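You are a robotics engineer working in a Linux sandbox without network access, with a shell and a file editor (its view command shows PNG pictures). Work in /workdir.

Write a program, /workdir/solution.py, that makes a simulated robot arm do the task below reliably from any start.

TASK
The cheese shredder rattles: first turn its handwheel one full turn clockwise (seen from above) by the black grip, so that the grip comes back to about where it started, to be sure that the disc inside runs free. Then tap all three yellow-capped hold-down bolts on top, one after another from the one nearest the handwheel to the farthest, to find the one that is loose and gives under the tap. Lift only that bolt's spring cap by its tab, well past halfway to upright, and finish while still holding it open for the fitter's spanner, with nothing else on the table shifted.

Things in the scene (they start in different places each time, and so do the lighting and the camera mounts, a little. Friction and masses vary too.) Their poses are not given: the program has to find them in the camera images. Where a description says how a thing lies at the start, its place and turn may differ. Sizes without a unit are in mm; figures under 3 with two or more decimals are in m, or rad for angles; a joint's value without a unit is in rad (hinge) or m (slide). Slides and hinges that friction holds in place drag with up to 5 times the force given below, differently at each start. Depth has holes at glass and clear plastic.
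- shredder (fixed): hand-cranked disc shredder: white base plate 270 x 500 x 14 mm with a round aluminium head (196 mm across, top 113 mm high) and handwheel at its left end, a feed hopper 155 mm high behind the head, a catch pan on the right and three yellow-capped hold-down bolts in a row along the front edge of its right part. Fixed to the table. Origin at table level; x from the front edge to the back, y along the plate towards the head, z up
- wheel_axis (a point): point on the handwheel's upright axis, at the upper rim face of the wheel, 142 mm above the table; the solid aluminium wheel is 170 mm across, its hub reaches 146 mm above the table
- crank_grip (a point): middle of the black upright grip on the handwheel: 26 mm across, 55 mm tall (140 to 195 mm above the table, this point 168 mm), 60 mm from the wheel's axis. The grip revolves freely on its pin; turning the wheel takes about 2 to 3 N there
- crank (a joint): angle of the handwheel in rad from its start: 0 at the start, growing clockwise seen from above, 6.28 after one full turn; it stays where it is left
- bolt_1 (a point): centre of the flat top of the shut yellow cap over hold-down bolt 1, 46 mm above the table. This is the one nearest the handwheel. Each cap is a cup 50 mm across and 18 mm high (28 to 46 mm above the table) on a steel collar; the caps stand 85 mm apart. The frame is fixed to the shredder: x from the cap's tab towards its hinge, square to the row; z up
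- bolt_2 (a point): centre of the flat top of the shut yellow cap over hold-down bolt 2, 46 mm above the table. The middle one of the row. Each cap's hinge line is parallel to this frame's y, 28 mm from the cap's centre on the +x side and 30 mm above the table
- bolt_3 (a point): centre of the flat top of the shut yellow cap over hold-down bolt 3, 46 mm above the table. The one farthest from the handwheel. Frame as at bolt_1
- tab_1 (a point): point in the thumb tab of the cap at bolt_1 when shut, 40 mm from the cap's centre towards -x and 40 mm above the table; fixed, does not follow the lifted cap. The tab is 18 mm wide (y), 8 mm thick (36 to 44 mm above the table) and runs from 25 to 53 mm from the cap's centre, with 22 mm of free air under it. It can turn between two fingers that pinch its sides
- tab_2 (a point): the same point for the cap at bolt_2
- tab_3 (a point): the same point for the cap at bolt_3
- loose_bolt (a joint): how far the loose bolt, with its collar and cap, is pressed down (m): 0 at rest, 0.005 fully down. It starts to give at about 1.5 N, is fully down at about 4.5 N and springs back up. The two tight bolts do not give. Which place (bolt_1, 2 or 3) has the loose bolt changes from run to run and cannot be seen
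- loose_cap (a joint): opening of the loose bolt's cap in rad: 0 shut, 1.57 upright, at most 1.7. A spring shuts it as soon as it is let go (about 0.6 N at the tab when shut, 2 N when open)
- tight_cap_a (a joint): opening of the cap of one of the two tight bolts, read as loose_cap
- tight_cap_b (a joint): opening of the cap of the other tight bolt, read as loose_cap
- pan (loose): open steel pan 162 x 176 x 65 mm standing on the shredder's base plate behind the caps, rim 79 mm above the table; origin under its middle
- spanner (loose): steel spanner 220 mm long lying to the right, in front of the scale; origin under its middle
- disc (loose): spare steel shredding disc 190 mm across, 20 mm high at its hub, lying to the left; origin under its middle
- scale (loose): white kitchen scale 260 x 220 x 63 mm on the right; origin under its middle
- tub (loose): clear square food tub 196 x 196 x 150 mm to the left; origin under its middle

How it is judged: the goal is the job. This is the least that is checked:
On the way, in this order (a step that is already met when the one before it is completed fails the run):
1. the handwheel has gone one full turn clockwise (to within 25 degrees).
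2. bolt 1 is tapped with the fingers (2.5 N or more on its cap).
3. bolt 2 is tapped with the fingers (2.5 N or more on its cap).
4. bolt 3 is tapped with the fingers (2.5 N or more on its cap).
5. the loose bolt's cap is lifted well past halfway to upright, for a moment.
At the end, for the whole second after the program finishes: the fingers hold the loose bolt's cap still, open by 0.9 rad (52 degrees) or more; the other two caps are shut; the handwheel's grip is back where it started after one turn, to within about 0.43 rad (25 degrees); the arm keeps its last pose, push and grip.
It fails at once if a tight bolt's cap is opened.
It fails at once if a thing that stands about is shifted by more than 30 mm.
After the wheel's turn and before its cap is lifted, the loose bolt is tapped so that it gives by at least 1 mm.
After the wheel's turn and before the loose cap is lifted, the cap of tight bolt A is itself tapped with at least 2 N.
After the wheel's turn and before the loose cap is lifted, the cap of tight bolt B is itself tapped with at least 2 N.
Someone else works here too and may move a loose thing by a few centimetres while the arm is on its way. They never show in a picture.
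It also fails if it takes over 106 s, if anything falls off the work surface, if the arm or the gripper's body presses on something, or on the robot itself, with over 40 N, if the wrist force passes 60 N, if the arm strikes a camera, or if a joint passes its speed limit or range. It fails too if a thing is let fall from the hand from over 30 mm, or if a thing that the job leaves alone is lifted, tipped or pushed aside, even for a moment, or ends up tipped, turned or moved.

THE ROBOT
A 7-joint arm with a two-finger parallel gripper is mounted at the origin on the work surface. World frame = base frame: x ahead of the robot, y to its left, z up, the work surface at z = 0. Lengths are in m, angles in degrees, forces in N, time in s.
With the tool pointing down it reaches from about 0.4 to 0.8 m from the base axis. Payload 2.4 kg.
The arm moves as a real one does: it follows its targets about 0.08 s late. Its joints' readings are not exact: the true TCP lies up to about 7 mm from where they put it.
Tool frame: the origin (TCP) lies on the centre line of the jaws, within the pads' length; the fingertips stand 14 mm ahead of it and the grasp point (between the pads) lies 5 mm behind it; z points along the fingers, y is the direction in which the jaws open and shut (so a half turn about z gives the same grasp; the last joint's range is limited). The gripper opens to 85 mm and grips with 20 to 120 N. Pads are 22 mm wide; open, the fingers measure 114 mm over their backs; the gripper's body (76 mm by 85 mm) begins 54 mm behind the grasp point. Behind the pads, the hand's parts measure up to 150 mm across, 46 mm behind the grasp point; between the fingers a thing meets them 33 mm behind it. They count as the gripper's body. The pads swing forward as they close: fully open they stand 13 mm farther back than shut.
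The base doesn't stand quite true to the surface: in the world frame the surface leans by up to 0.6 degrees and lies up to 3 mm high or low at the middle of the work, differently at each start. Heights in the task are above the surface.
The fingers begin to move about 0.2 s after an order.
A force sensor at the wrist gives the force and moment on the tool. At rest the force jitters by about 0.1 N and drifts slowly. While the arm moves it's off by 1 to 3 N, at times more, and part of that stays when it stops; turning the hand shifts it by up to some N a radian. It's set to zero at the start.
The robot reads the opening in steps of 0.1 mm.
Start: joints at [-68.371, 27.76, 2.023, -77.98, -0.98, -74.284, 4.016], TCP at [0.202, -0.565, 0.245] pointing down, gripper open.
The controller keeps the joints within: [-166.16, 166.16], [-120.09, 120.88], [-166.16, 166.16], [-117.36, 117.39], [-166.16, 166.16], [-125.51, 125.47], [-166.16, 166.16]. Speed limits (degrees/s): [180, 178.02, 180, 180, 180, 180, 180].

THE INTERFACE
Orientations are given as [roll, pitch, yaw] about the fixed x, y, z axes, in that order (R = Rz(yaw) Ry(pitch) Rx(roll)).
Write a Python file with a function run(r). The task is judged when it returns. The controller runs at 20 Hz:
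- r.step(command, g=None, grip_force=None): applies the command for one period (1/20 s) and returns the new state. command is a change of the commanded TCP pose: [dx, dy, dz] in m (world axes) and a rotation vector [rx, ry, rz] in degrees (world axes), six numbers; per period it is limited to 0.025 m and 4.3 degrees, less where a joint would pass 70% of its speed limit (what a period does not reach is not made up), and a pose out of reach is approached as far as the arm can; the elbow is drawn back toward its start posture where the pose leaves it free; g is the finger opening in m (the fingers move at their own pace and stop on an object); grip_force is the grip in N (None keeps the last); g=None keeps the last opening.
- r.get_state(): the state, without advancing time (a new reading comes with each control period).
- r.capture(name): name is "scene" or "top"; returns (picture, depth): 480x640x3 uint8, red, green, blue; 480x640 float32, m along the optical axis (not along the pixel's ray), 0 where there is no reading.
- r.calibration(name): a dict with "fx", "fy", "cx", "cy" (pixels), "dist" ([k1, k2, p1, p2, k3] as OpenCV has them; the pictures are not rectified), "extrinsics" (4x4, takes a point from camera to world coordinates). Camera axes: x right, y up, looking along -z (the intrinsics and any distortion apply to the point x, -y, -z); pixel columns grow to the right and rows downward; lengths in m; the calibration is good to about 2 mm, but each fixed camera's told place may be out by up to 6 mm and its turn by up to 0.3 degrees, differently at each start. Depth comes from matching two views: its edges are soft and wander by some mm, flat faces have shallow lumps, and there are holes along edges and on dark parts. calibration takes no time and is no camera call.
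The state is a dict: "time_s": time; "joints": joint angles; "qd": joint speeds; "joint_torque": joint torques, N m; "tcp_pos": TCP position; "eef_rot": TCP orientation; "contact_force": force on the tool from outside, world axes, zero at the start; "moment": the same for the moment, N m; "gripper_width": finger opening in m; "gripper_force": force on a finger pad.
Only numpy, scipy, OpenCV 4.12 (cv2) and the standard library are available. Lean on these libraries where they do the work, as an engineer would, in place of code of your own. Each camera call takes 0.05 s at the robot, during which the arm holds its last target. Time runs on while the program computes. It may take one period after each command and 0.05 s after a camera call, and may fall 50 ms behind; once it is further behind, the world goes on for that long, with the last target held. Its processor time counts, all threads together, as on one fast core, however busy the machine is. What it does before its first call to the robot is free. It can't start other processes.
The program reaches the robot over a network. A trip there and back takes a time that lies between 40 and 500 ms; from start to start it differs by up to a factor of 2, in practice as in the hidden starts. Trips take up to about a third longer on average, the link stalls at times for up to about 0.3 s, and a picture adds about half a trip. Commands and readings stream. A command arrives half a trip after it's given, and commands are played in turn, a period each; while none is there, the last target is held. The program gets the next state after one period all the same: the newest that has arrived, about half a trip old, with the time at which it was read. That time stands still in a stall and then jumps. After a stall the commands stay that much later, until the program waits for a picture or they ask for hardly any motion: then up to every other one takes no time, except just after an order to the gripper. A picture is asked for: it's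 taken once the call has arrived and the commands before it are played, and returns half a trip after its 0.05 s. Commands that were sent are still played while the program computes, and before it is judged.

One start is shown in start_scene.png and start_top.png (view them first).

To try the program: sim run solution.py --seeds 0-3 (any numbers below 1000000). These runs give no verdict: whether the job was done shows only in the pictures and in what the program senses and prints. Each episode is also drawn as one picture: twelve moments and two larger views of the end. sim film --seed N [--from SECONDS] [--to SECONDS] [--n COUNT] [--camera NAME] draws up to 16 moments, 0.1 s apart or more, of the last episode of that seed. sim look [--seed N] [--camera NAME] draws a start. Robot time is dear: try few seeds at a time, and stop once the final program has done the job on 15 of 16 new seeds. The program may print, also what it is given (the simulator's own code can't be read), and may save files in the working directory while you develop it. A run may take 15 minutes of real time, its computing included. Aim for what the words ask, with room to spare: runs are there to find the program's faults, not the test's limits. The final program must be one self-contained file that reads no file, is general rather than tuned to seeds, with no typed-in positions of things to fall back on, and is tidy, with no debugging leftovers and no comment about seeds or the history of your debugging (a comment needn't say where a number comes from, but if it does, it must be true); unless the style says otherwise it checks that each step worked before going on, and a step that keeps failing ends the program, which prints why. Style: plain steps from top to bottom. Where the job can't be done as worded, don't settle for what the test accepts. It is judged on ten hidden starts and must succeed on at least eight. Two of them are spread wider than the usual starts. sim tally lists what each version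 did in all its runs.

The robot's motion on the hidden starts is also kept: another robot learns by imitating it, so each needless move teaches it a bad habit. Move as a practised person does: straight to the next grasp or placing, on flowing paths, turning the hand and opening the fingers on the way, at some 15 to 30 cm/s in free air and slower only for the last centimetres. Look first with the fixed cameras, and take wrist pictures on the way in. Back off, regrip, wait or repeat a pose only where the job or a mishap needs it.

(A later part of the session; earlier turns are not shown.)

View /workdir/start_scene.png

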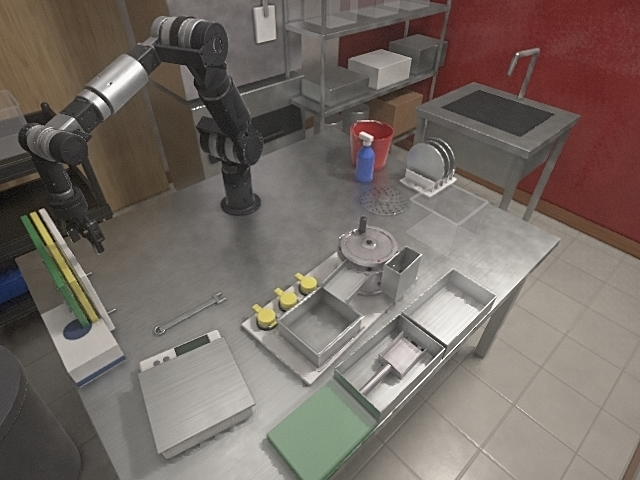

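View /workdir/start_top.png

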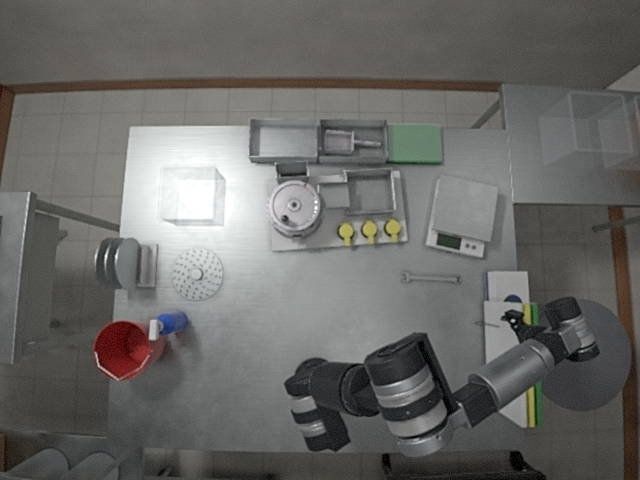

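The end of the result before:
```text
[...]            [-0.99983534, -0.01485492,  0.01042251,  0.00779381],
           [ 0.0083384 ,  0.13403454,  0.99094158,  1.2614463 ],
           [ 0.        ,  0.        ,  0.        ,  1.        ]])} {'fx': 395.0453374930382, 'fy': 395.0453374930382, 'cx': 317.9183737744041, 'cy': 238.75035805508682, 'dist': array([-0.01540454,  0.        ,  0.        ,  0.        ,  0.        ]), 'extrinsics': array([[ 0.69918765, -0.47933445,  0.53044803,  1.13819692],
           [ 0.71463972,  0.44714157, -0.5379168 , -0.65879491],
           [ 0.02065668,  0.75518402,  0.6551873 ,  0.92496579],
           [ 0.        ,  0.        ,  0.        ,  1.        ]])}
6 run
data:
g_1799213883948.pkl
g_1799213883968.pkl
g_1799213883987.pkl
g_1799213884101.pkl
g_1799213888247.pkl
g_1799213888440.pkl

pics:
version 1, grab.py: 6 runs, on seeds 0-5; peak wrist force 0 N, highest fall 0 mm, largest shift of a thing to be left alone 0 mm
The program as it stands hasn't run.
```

```bash
cd /workdir; cat > v.py <<'E'
import pickle,glob,numpy as np,cv2
def cloud(dep,c):
    h,w=dep.shape
    uv=np.stack(np.meshgrid(np.arange(w),np.arange(h)),-1).reshape(-1,1,2).astype(np.float64)
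    K=np.array([[c['fx'],0,c['cx']],[0,c['fy'],c['cy']],[0,0,1]])
    n=cv2.undistortPoints(uv,K,c['dist']).reshape(h,w,2)
    P=np.stack([n[...,0]*dep,-n[...,1]*dep,-dep],-1)
    T=c['extrinsics']; return P@T[:3,:3].T+T[:3,3]
def proj(p,c):
    T=c['extrinsics']; q=(np.atleast_2d(p)-T[:3,3])@T[:3,:3]*[1,-1,-1]
    K=np.array([[c['fx'],0,c['cx']],[0,c['fy'],c['cy']],[0,0,1]])
    return cv2.projectPoints(q,np.zeros(3),np.zeros(3),K,c['dist'])[0][:,0]
if __name__=='__main__':
  for n in('top','scene'):
    rows=[]
    for f in sorted(glob.glob('data/g_*'))[:4]:
        d=pickle.load(open(f,'rb')); im,dep=d[n]; c=d[n+'_cal']; P=cloud(dep,c)
        u,v=proj([0.6,-0.03,0.05],c)[0].astype(int)
        s=(slice(v-75,v+75),slice(u-110,u+110))
        z=cv2.applyColorMap(np.clip((P[...,2]+.01)/.22*255,0,255).astype(np.uint8),cv2.COLORMAP_TURBO); z[dep==0]=0
        rows.append(np.hstack([cv2.resize(a[s],None,fx=3,fy=3,interpolation=cv2.INTER_NEAREST) for a in(im[...,::-1],z)]))
    cv2.imwrite(f'pics/v_{n}.png',np.vstack(rows))
E
python3 v.py
```

View /workdir/pics/v_top.png

View /workdir/pics/v_scene.png

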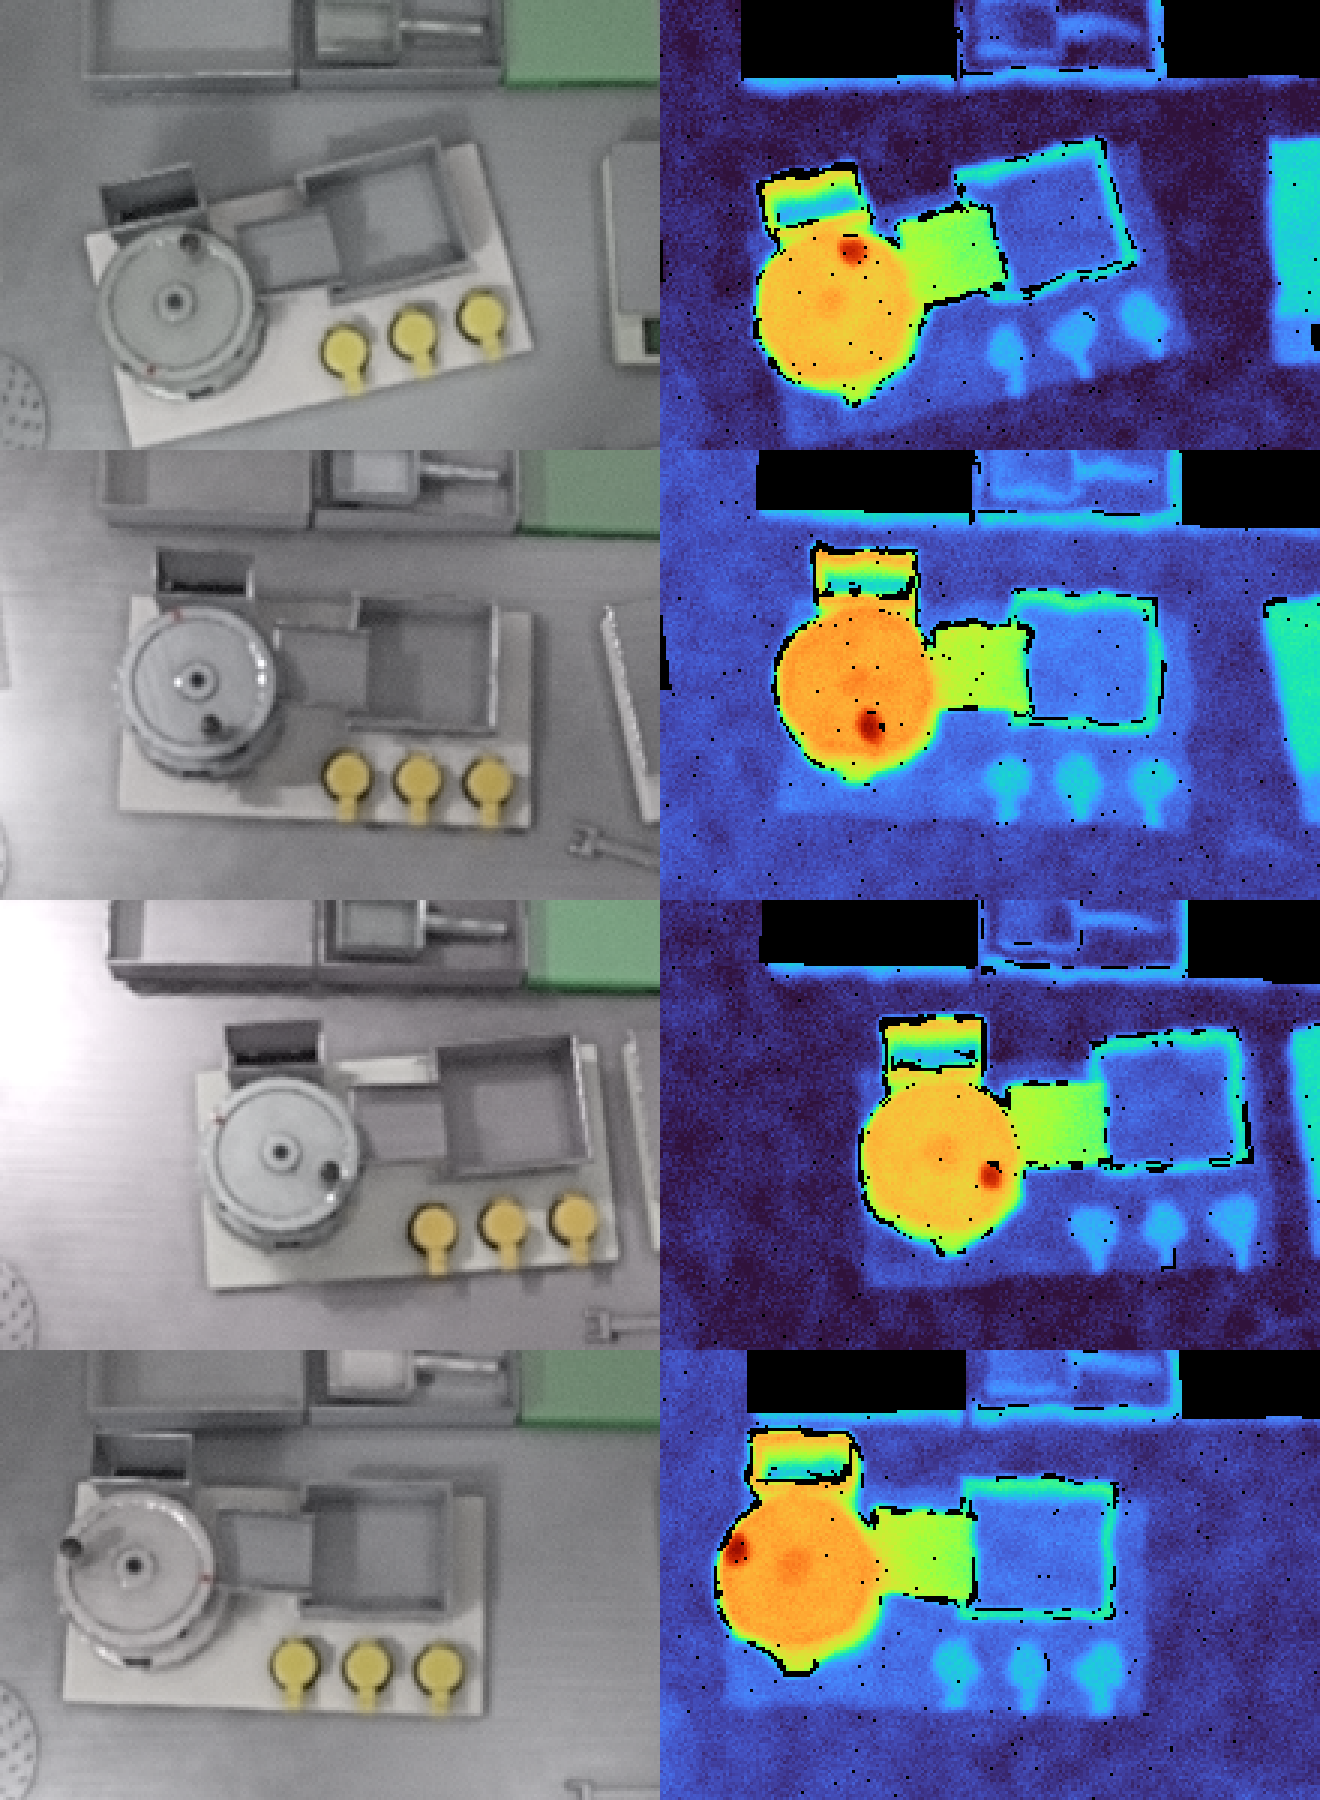

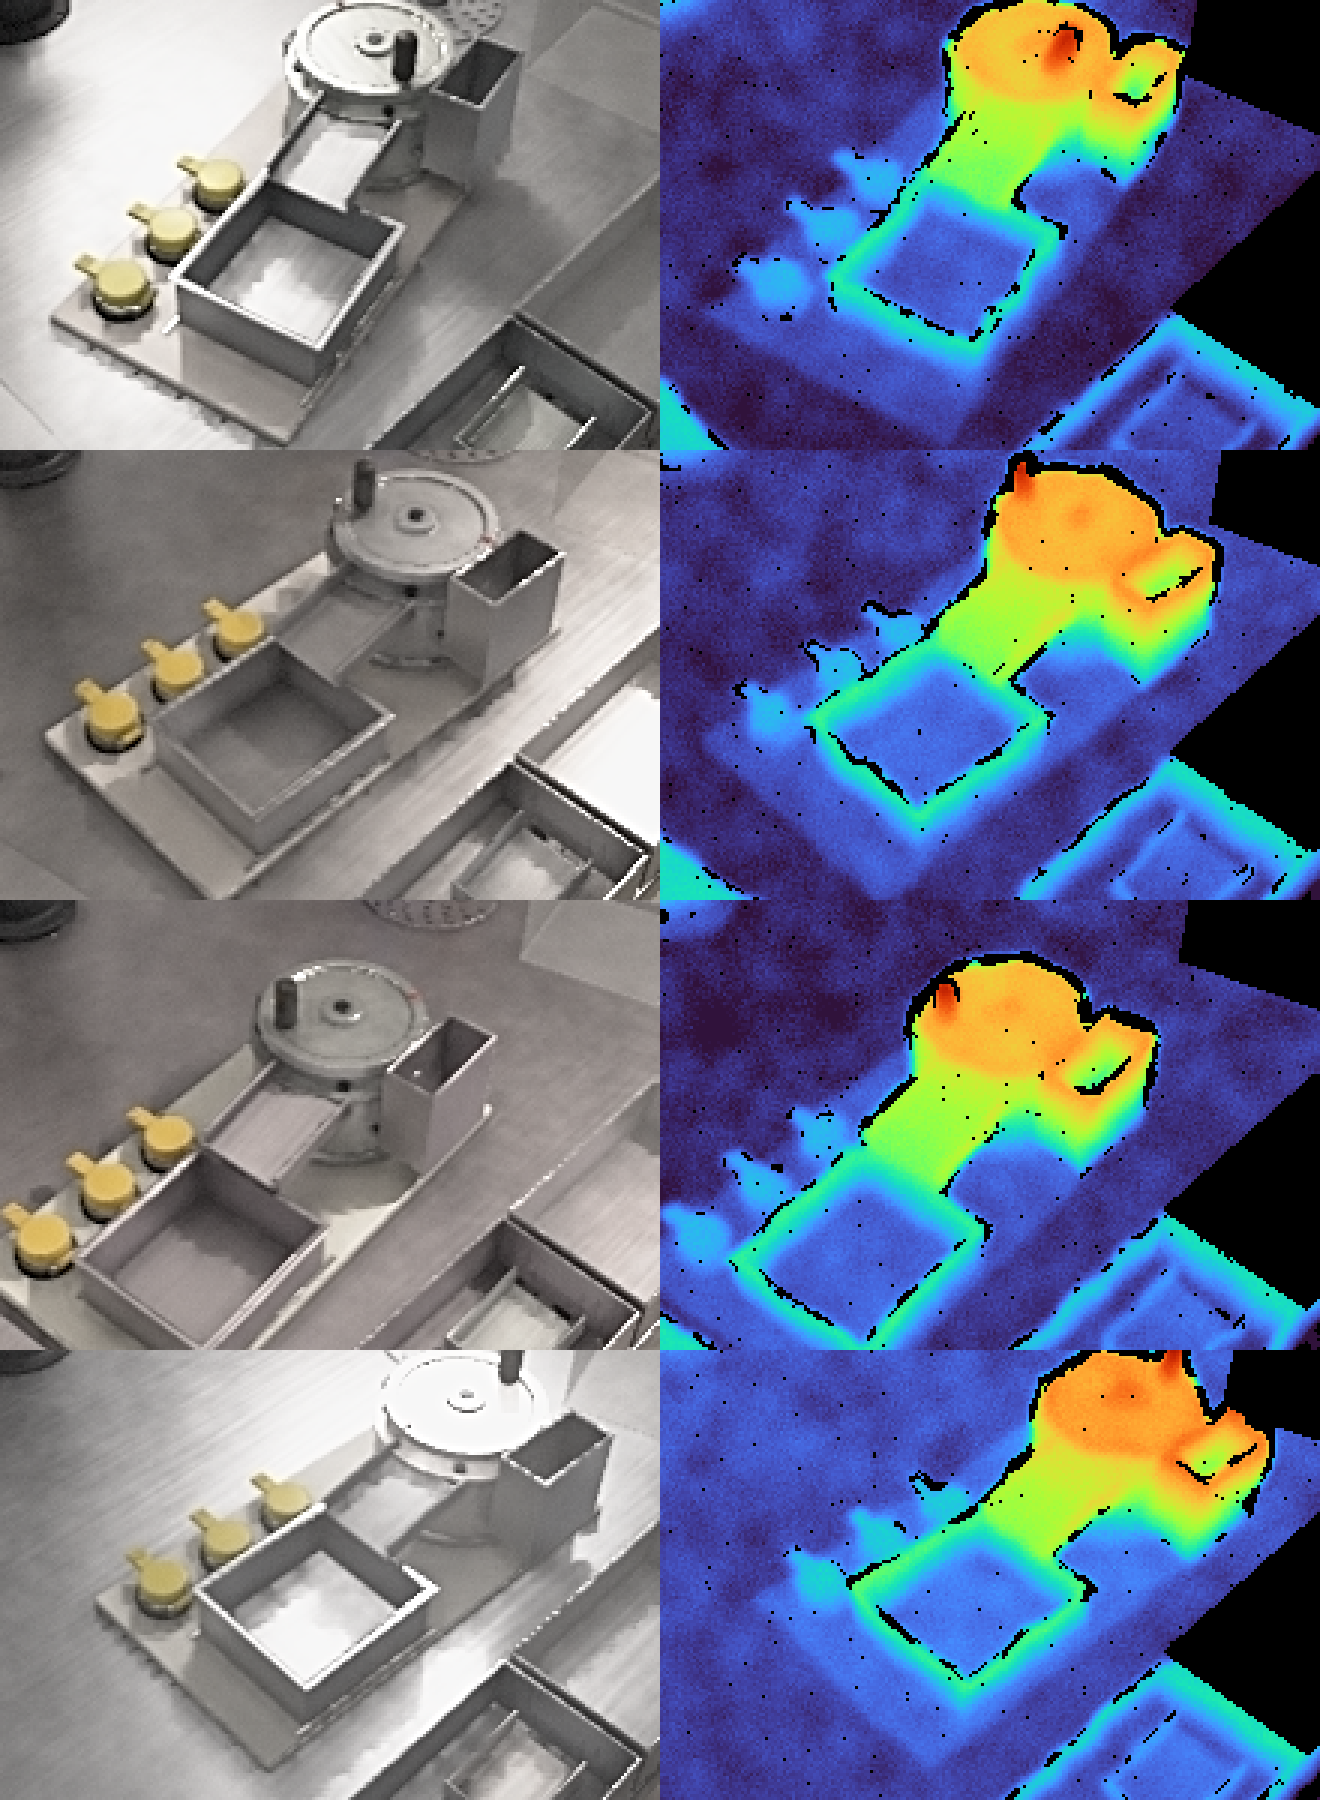

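```bash
cd /workdir; cat > p1.py <<'E'
import pickle,glob,numpy as np,cv2
from v import *
rows=[]
for f in sorted(glob.glob('data/g_*')):
    d=pickle.load(open(f,'rb')); row=[]
    for n in('top','scene'):
        im,dep=d[n]; c=d[n+'_cal']; P=cloud(dep,c)
        Q=P[(dep>0)&(abs(P[...,2])<.03)&(P[...,0]>.25)&(P[...,0]<.8)&(abs(P[...,1])<.45)]
        k=abs(Q[:,2]-np.median(Q[:,2]))<.008
        A=np.c_[Q[:,:2],np.ones(len(Q))]
        for i in range(5):
            co=np.linalg.lstsq(A[k],Q[k,2],rcond=None)[0]; e=Q[:,2]-A@co; k=abs(e)<.005
        print(n,np.degrees(co[:2]).round(2),round(co@[.55,0,1]*1e3,1),e[k].std().round(4))
        X,Y=np.meshgrid(np.arange(.35,.8,.001),np.arange(-.3,.3,.001),indexing='ij')
        for h in(.046,.144):
            G=np.stack([X,Y,co[0]*X+co[1]*Y+co[2]+h],-1)
            uv=proj(G.reshape(-1,3),c).reshape(*X.shape,2).astype(np.float32)
            row.append(cv2.remap(im[...,::-1],uv[...,0],uv[...,1],cv2.INTER_CUBIC)[::-1,::-1])
    rows.append(np.hstack([cv2.addWeighted(row[0],.5,row[2],.5,0),row[1],row[3]]))
cv2.imwrite('pics/o.png',np.vstack(rows[:4]))
E
python3 p1.py
```

View /workdir/pics/o.png

```text
top [-0.62  0.33] -4.1 0.0025
scene [-0.56  0.25] -3.4 0.0024
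top [0.24 0.41] 6.5 0.0025
scene [0.26 0.79] 0.8 0.0024
top [ 0.48 -0.01] -4.7 0.0025
scene [0.6  0.05] -1.2 0.0024
top [-0.02  0.49] 4.2 0.0025
scene [-0.23  0.64] 7.2 0.0024
top [-0.01  0.6 ] 1.1 0.0025
scene [-0.21  0.52] 1.9 0.0024
top [-0.56 -0.09] 5.6 0.0025
scene [-0.57  0.05] 4.5 0.0024
```

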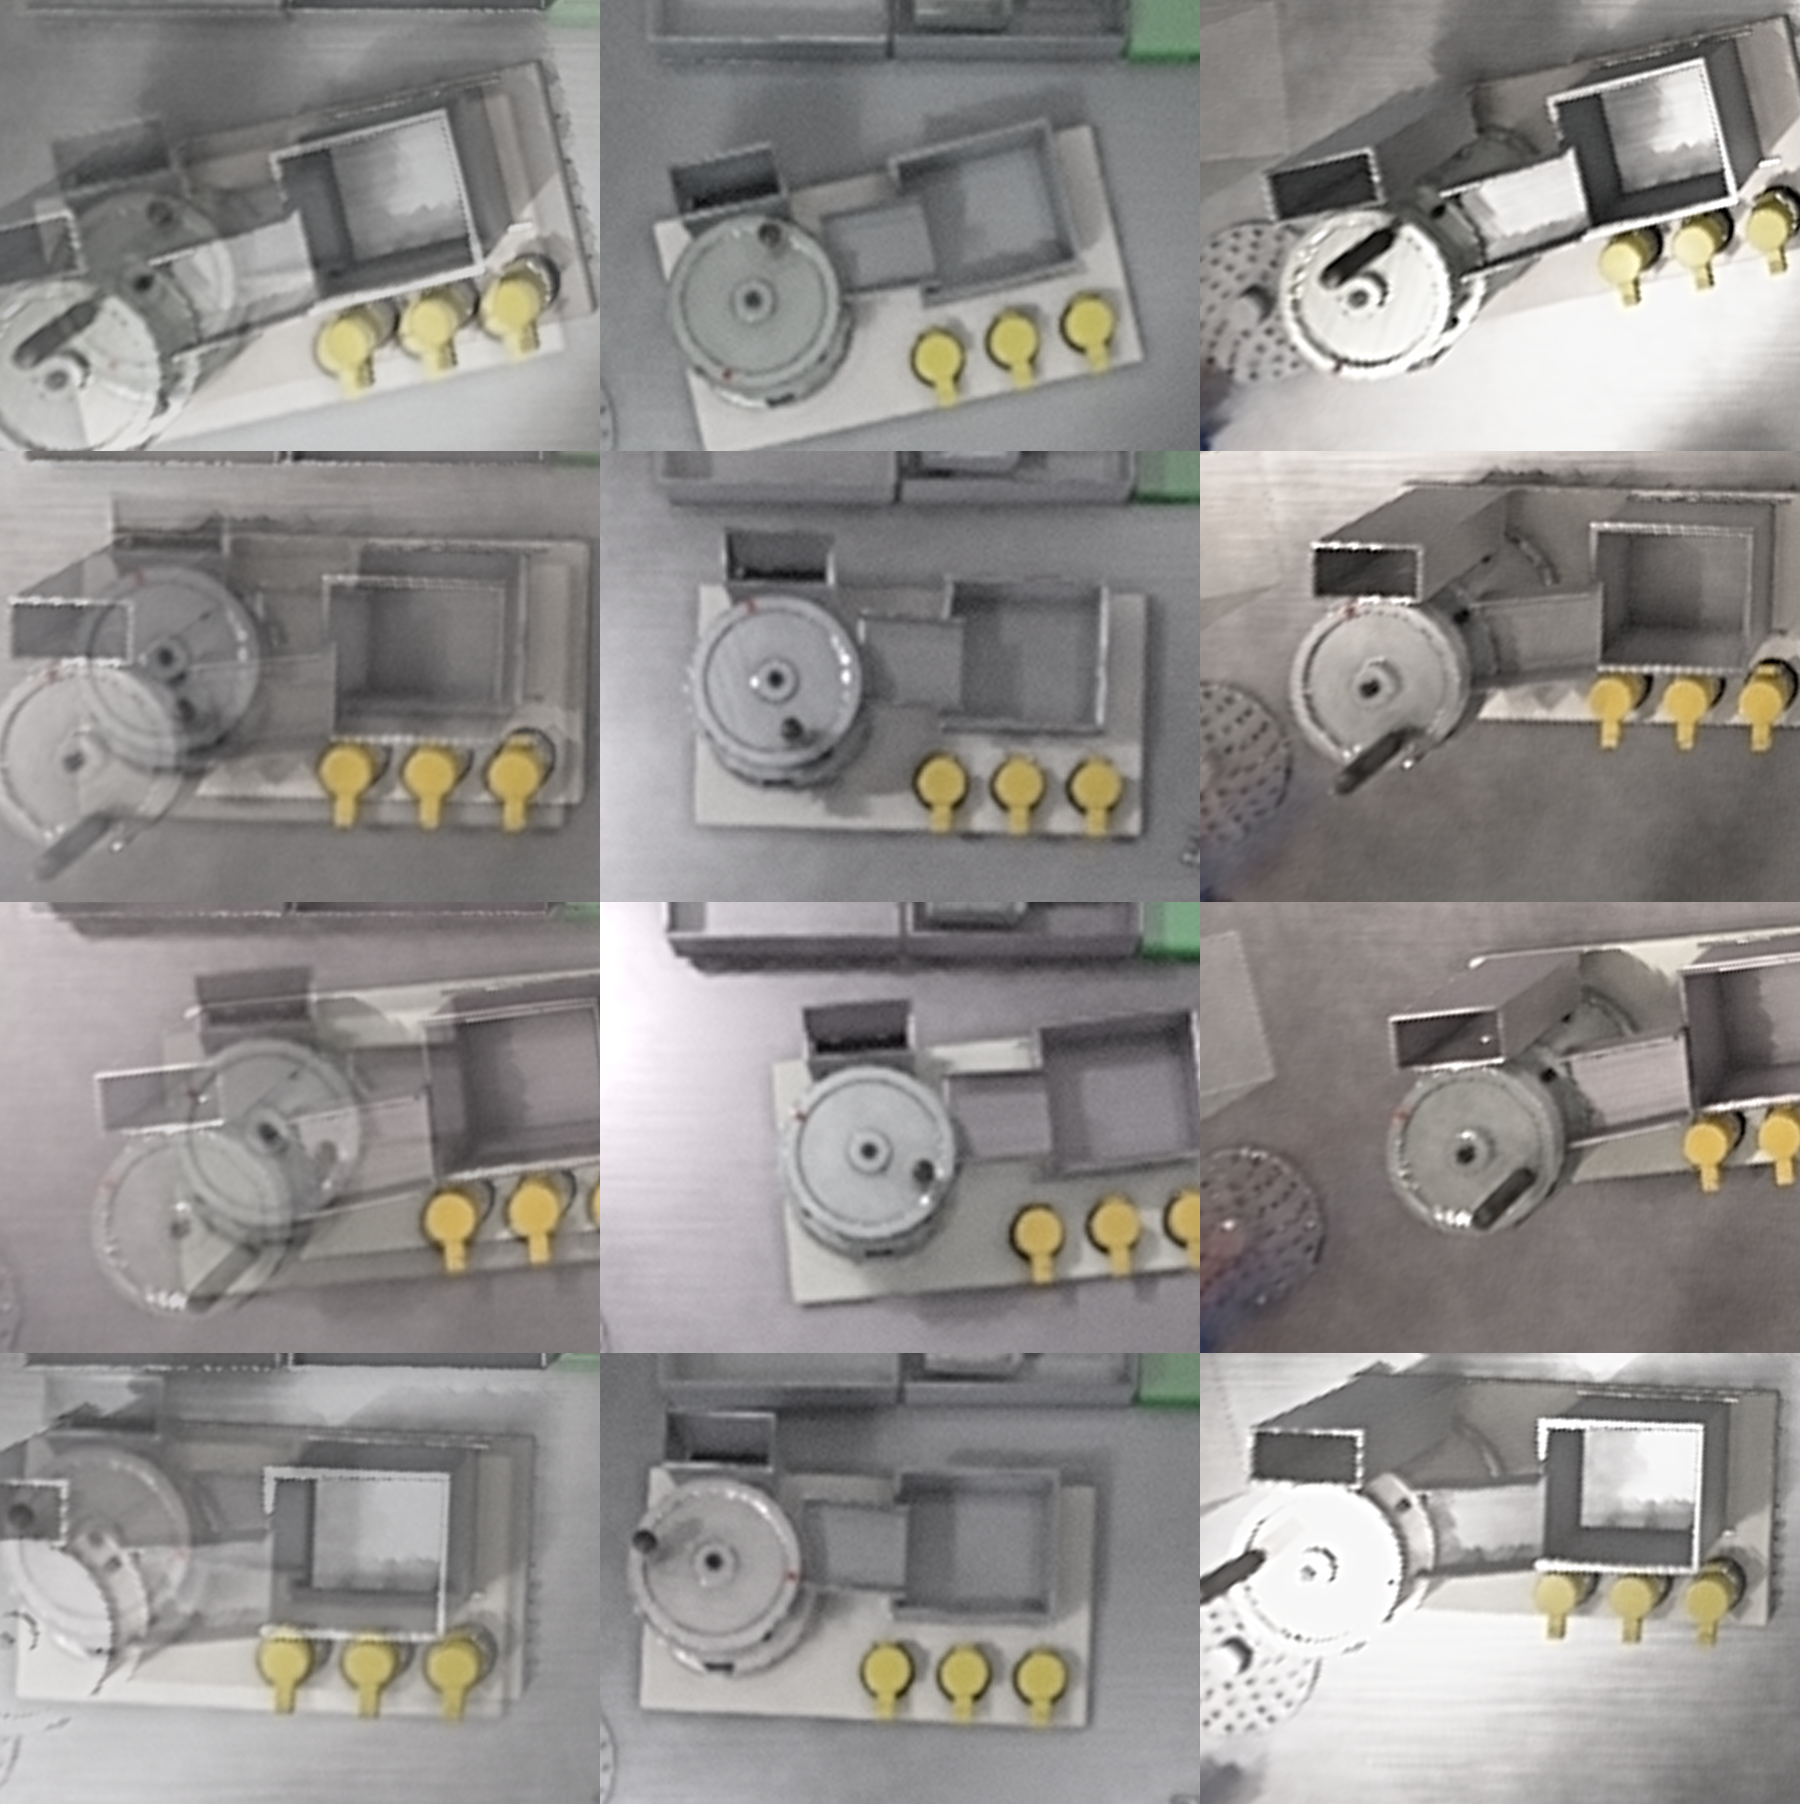

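```bash
cd /workdir; cat > head.py <<'E'
"""Turn the shredder's handwheel once, tap the three bolts, hold the loose one's cap open."""
from itertools import combinations

import cv2
import numpy as np
from scipy.ndimage import gaussian_filter1d, map_coordinates
from scipy.optimize import least_squares, minimize
from scipy.spatial.transform import Rotation

# The shredder (m, heights above the table).
WHEEL_RADIUS, WHEEL_TOP = 0.085, 0.142
CRANK_RADIUS, GRIP_WIDTH, GRIP_TOP = 0.060, 0.026, 0.195
CAP_RADIUS, CAP_BOTTOM, CAP_TOP, CAP_PITCH = 0.025, 0.028, 0.046, 0.085
TAB_WIDTH, TAB_END, TAB_HEIGHT = 0.018, 0.053, 0.040
HINGE_BACK, HINGE_HEIGHT = 0.028, 0.030
BOLT_TRAVEL = 0.005


class Failed(Exception):
    """A step of the job did not work."""


def unit(angle):
    """Horizontal unit vector(s) at this angle from the x axis."""
    return np.stack([np.cos(angle), np.sin(angle)], -1)


def bearing(v):
    return np.arctan2(v[1], v[0])


def wrap(angle, period=2 * np.pi):
    return (angle + period / 2) % period - period / 2


# ---------------------------------------------------------------- seeing

class View:
    """One picture of a fixed camera, with the table plane found in its depth."""

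    def __init__(self, r, name):
        picture, depth = r.capture(name)
        cal = r.calibration(name)
        self.matrix = np.array([[cal["fx"], 0, cal["cx"]], [0, cal["fy"], cal["cy"]], [0, 0, 1]])
        self.dist = np.asarray(cal["dist"], float)
        pose = np.asarray(cal["extrinsics"], float)
        self.axes, self.eye = pose[:3, :3] * [1, -1, -1], pose[:3, 3]

        rgb = picture.astype(np.float32)
        self.grey = rgb.mean(2)
        self.yellow = (rgb[..., :2].min(2) - rgb[..., 2]) / (rgb.max(2) + 20)

        v, u = np.nonzero(depth[::2, ::2] > 0)
        points = self.eye + self.rays(2 * np.c_[u, v]) * depth[2 * v, 2 * u, None]
        points = points[(points[:, 0] > 0.25) & (points[:, 0] < 0.9) & (abs(points[:, 1]) < 0.5)]
        low = points[abs(points[:, 2]) < 0.03]
        design = np.c_[low[:, :2], np.ones(len(low))]
        on_table = abs(low[:, 2] - np.median(low[:, 2])) < 0.008
        for _ in range(5):
            self.plane = np.linalg.lstsq(design[on_table], low[on_table, 2], rcond=None)[0]
            on_table = abs(low[:, 2] - design @ self.plane) < 0.005
        self.spots = points[:, :2]
        self.heights = points[:, 2] - self.table(self.spots)

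    def table(self, xy):
        return xy @ self.plane[:2] + self.plane[2]

    def rays(self, pixels):
        flat = cv2.undistortPoints(pixels.reshape(-1, 1, 2).astype(float), self.matrix, self.dist)[:, 0]
        return np.c_[flat, np.ones(len(flat))] @ self.axes.T

    def sample(self, image, xy, height):
        """The image's values at the places xy, this high above the table."""
        z = self.table(xy) + height
        p = (np.concatenate([xy, z[..., None]], -1) - self.eye) @ self.axes
        x, y = p[..., 0] / p[..., 2], p[..., 1] / p[..., 2]
        k1, k2, p1, p2, k3 = self.dist
        rr = x * x + y * y
        radial = 1 + rr * (k1 + rr * (k2 + rr * k3))
        xd = x * radial + 2 * p1 * x * y + p2 * (rr + 2 * x * x)
        yd = y * radial + 2 * p2 * x * y + p1 * (rr + 2 * y * y)
        (fx, _, cx), (_, fy, cy) = self.matrix[:2]
        return map_coordinates(image, [fy * yd + cy, fx * xd + cx], order=1, mode="nearest")

    def plan(self, image, centre, half, cell, height):
        """The image redrawn as a square map at this height, and the place of each cell."""
        ticks = np.arange(-half, half, cell)
        xy = centre + np.stack(np.meshgrid(ticks, ticks, indexing="ij"), -1)
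        return self.sample(image, xy, height), xy


def find_wheel(view):
    """The wheel's axis: roughly from depth, then as the centre of the wheel's rings."""
    level = view.spots[abs(view.heights - WHEEL_TOP) < 0.015]
    cell = 0.005
    counts, xs, ys = np.histogram2d(*level.T, bins=[np.arange(0.25, 0.9, cell), np.arange(-0.5, 0.5, cell)])
    size = int(2 * WHEEL_RADIUS / cell) | 1
    disc = cv2.getStructuringElement(cv2.MORPH_ELLIPSE, (size, size)).astype(float)
    votes = cv2.filter2D(counts, -1, disc, borderType=cv2.BORDER_CONSTANT)
    i, j = np.unravel_index(votes.argmax(), votes.shape)
    if votes[i, j] < 150:
        raise Failed("the handwheel is not in the picture")
    rough = np.array([xs[i], ys[j]]) + cell / 2

    rings = np.arange(0.060, WHEEL_RADIUS + 0.006, 0.0015)[:, None, None] * unit(np.radians(np.arange(0, 360, 6)))

    def blur(centre):
        steps = np.diff(view.sample(view.grey, centre + rings, WHEEL_TOP), axis=0)
        return -np.sum(np.tanh(steps / 6).mean(1) ** 2)

    shifts = np.arange(-0.015, 0.016, 0.003)
    best = min((rough + [dx, dy] for dx in shifts for dy in shifts), key=blur)
    simplex = best + np.array([[0, 0], [0.002, 0], [0, 0.002]])
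    return minimize(blur, best, method="Nelder-Mead", options={"initial_simplex": simplex, "xatol": 1e-4, "fatol": 1e-2}).x


def find_grip(views, axes):
    """The grip's angle about the wheel's axis: where an upright post looks darkest in all views."""
    angles = np.radians(np.arange(360.0))
    post = np.r_[[[0, 0]], 0.008 * unit(np.radians(np.arange(0, 360, 60)))]
    shade = np.zeros(len(angles))
    for view, axis in zip(views, axes):
        xy = axis + CRANK_RADIUS * unit(angles)[:, None] + post
        for height in np.linspace(WHEEL_TOP + 0.013, GRIP_TOP - 0.005, 4):
            shade += np.log(view.sample(view.grey, xy, height) + 10).mean(1) / (4 * len(views))
    shade = gaussian_filter1d(shade, 3, mode="wrap")
    if np.median(shade) - shade.min() < 0.25:
        raise Failed("the black grip is not in the pictures")
    return angles[shade.argmin()]


def row_of_caps(middle, heading):
    """Centres of caps 1 to 3; heading is the direction from tab to hinge."""
    return middle + np.outer([1, 0, -1], CAP_PITCH * unit(heading + np.pi / 2))


def find_caps(view, axis):
    """Middle and heading of the row: three evenly spaced yellow blobs beside the wheel."""
    cell = 0.002
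    yellow, xy = view.plan(view.yellow, axis, 0.45, cell, CAP_TOP)
    count, labels, stats, _ = cv2.connectedComponentsWithStats((yellow > 0.18).astype(np.uint8))
    blobs = [xy[labels == k].mean(0) for k in range(1, count) if 0.0012 < stats[k, cv2.CC_STAT_AREA] * cell ** 2 < 0.0045]
    blobs.sort(key=lambda blob: np.linalg.norm(blob - axis))
    for near, middle, far in combinations(blobs, 3):
        heading = bearing(near - far) - np.pi / 2
        if abs(row_of_caps(middle, heading) - [near, middle, far]).max() < 0.01:
            return fit_caps(view, middle, heading)
    raise Failed("the three yellow caps are not in the picture")


def fit_caps(view, middle, heading):
    """Refine the row's middle and heading on the yellow outlines."""
    yellow, xy = view.plan(view.yellow, middle, 0.15, 0.001, CAP_TOP)
    level = np.median(yellow[yellow > 0.18]) / 2 if (yellow > 0.18).any() else np.inf
    outlines, _ = cv2.findContours((yellow > level).astype(np.uint8), cv2.RETR_EXTERNAL, cv2.CHAIN_APPROX_NONE)
    outlines = [o[::2, 0] for o in outlines if cv2.contourArea(o) > 600]
    if not outlines:
        raise Failed("the caps' outlines are not in the picture")
    j, i = np.concatenate(outlines).T
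    edge = xy[i, j]
    # On the map, a thing lower than the caps' tops appears shifted towards the camera.
    lean = (view.eye[:2] - edge) / (view.eye[2] - view.table(edge) - CAP_TOP)[:, None]

    def distance(p):
        frame = np.c_[unit(p[2]), unit(p[2] + np.pi / 2)]

        def local(height):
            q = (edge - lean * (CAP_TOP - height) - p[:2]) @ frame
            q[:, 1] -= CAP_PITCH * np.clip(np.round(q[:, 1] / CAP_PITCH), -1, 1)
            return q

        cup = [np.linalg.norm(local(h), axis=1) - CAP_RADIUS for h in np.linspace(CAP_BOTTOM, CAP_TOP, 4)]
        tab = [(abs(local(h) + [TAB_END / 2, 0]) - [TAB_END / 2, TAB_WIDTH / 2]).max(1)
               for h in (TAB_HEIGHT - 0.004, TAB_HEIGHT + 0.004)]
        return np.min(cup + tab, axis=0) - p[3]

    fit = least_squares(distance, [*middle, heading, 0], loss="soft_l1", f_scale=0.001, x_scale=[1, 1, 10, 1])
    fit = least_squares(distance, fit.x, loss="cauchy", f_scale=0.001, x_scale=[1, 1, 10, 1])
    return fit.x[:2], fit.x[2]
E
cat > t.py <<'E'
import pickle,glob,time,sys
from head import *
class R:
    def __init__(s,d): s.d=d
    def capture(s,n): return s.d[n]
    def calibration(s,n): return s.d[n+'_cal']
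np.set_printoptions(precision=1,suppress=True)
tiles=[]
for f in sorted(glob.glob('data/g_*')):
    r=R(pickle.load(open(f,'rb'))); t=time.process_time()
    a,b=View(r,'top'),View(r,'scene'); t1=time.process_time()
    ax=find_wheel(a); m,h=find_caps(a,ax); m2,h2=fit_caps(b,m,h); g=find_grip([a,b],[ax,ax+m2-m]); t2=time.process_time()
    F=np.c_[unit(h),unit(h+np.pi/2)]
    print(ax*1e3,'rel',(ax-m)@F*1e3,'h %.1f %.1f'%(np.degrees(h),np.degrees(h2-h)),'d',(m2-m)*1e3,(find_wheel(b)-ax)*1e3,'g',np.degrees([g,find_grip([a],[ax])]),'t %.2f %.2f'%(t1-t,t2-t1))
    im,xy=a.plan(a.grey,ax,.11,.001,.19); im=cv2.cvtColor(im.astype(np.uint8),8)
    p=(110+60*unit(g)).round().astype(int); cv2.circle(im,(int(p[1]),int(p[0])),14,(0,0,255),1); tiles.append(im)
while len(tiles)%6: tiles.append(tiles[0]*0)
cv2.imwrite('pics/g.png',np.vstack([np.hstack(tiles[i:i+6]) for i in range(0,len(tiles),6)]))
E
OMP_NUM_THREADS=1 python3 t.py
```

View /workdir/pics/g.png

```text
[498.8 145.7] rel [ 85.6 257.7] h 13.3 -0.6 d [  5.7 -12. ] [ 5.  -9.3] g [343. 341.] t 0.08 0.10
[571.  125.5] rel [ 84.2 259.4] h -1.2 0.5 d [-6.7  2.8] [-3.1  1.4] g [202. 202.] t 0.07 0.09
[551.4  31.1] rel [ 85.7 259.5] h 5.9 0.8 d [-1.4  1.3] [ 3.7 -0.8] g [243. 243.] t 0.07 0.07
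[588.3 185.5] rel [ 82.6 259.7] h -2.5 1.8 d [-11.7   3. ] [-5.7  1. ] g [74. 76.] t 0.07 0.08
[552.7 296.7] rel [ 82.8 259.8] h 3.8 2.4 d [ 2.1 -4.4] [ 3.4 -7. ] g [206. 204.] t 0.07 0.10
[594.7 142. ] rel [ 86.  257.1] h -10.1 1.5 d [-5.1  2.4] [-2.  -0.4] g [236. 234.] t 0.07 0.10
```

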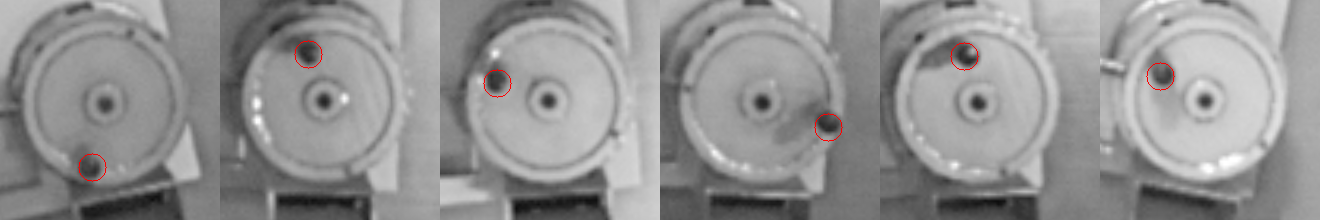

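```bash
cd /workdir; cat head.py > exp1.py; cat >> exp1.py <<'E'
import pickle,time
def run(r):
    L=[]; D={}
    try: go(r,L,D)
    finally: pickle.dump((L,D),open('data/e1_%d.pkl'%(D['ax'][0]*1e3),'wb'))
def go(r,L,D):
    a,b=View(r,'top'),View(r,'scene')
    ax=find_wheel(a); ax2=find_wheel(b); m,h=find_caps(a,ax); g=find_grip([a,b],[ax,ax2])
    c=(ax+ax2)/2; caps=row_of_caps(m,h)+c-ax
    tab=lambda xy:(a.table(xy)+b.table(xy))/2
    D.update(ax=ax,ax2=ax2,caps=caps,h=h,g=g,z=tab(c),zc=tab(caps))
    s=r.get_state(); P=np.r_[s['tcp_pos'],s['eef_rot'][2]]; S={'s':s,'tag':''}
    def step(q,**k):
        d=q-P; P[:]=q
        S['s']=r.step([*d[:3],0,0,d[3]],**k); L.append((S['tag'],P.copy(),S['s'])); return S['s']
    def mv(q,T,**k):
        p0=P.copy(); q=np.array(q,float)
        for u in np.linspace(0,1,int(T*20)+1)[1:]: step(p0+(q-p0)*(u*u*(3-2*u)),**k)
    def wait(T,**k): mv(P.copy(),T,**k)
    yaw=np.degrees(wrap(g+np.pi/2,np.pi)); gp=c+.06*unit(g); z=tab(c)
    S['tag']='go'; mv([*gp,z+.25,yaw],4,g=.07); mv([*gp,z+.179,yaw],1); wait(1)
    F0=S['s']['contact_force'].copy()
    S['tag']='close'; n=unit(g)
    for i in range(70):
        f=(S['s']['contact_force']-F0)[:2]@n
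        step(P+np.r_[n*np.clip(f*1.5e-5,-.0005,.0005),0,0],g=max(.0,.05-i*.0006),grip_force=20)
    S['tag']='wig'; p=P.copy()
    mv(p+np.r_[n*.0015,0,0],.7);wait(.5);mv(p-np.r_[n*.0015,0,0],1);wait(.5);mv(p,.7)
    S['tag']='turn'; c=P[:2]-.06*n; N=300; th=[]
    for i in range(N):
        t=g-2*np.pi*(i+1)/N; s=S['s']; u=unit(bearing(s['tcp_pos'][:2]-c))
        c=c+u*np.clip(((s['contact_force']-F0)[:2]@u)*1.5e-5,-.0005,.0005)
        step(np.r_[c+.06*unit(t),P[2:]])
    S['tag']='rel'; wait(1,g=.06); D['c']=c
    mv(P+[0,0,.06,0],.7); caps=caps+c-(ax+ax2)/2
    S['tag']='go2'; mv([*caps[0],P[2],np.degrees(h)],2,g=0)
    for k in range(3):
        S['tag']='go2'; zc=tab(caps[k])+.06
        mv([*caps[k],zc+.02,P[3]],1.2); mv([*caps[k],zc+.009,P[3]],.5); wait(.6); F0=S['s']['contact_force'][2]
        S['tag']='tap%d'%k
        while S['s']['contact_force'][2]-F0<8 and P[2]>zc-.02: step(P-[0,0,.0002,0])
        wait(.6); mv([*caps[k],zc+.02,P[3]],.6)
E
sim run exp1.py --seeds 0-1; ls data pics
```

```text
seed 0: ran (57.58 s, 0.17 s of it while the program computed)
  peaks (forces smoothed over 0.04 s; joint_speed as a share of its limit): {'wrist_N': 20.88, 'joint_speed': 0.18}
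seed 1: ran (52.28 s, 0.15 s of it while the program computed)
  peaks (forces smoothed over 0.04 s; joint_speed as a share of its limit): {'wrist_N': 34.7, 'joint_speed': 0.15}
seed 0 drawn, picture: /workdir/pics/film_8_0.png
seed 1 drawn, picture: /workdir/pics/film_8_1.png
2 run
data:
e1_498.pkl
e1_588.pkl
g_1799213883948.pkl
g_1799213883968.pkl
g_1799213883987.pkl
g_1799213884101.pkl
g_1799213888247.pkl
g_1799213888440.pkl

pics:
film_8_0.png
film_8_1.png
g.png
o.png
v_scene.png
v_top.png
```

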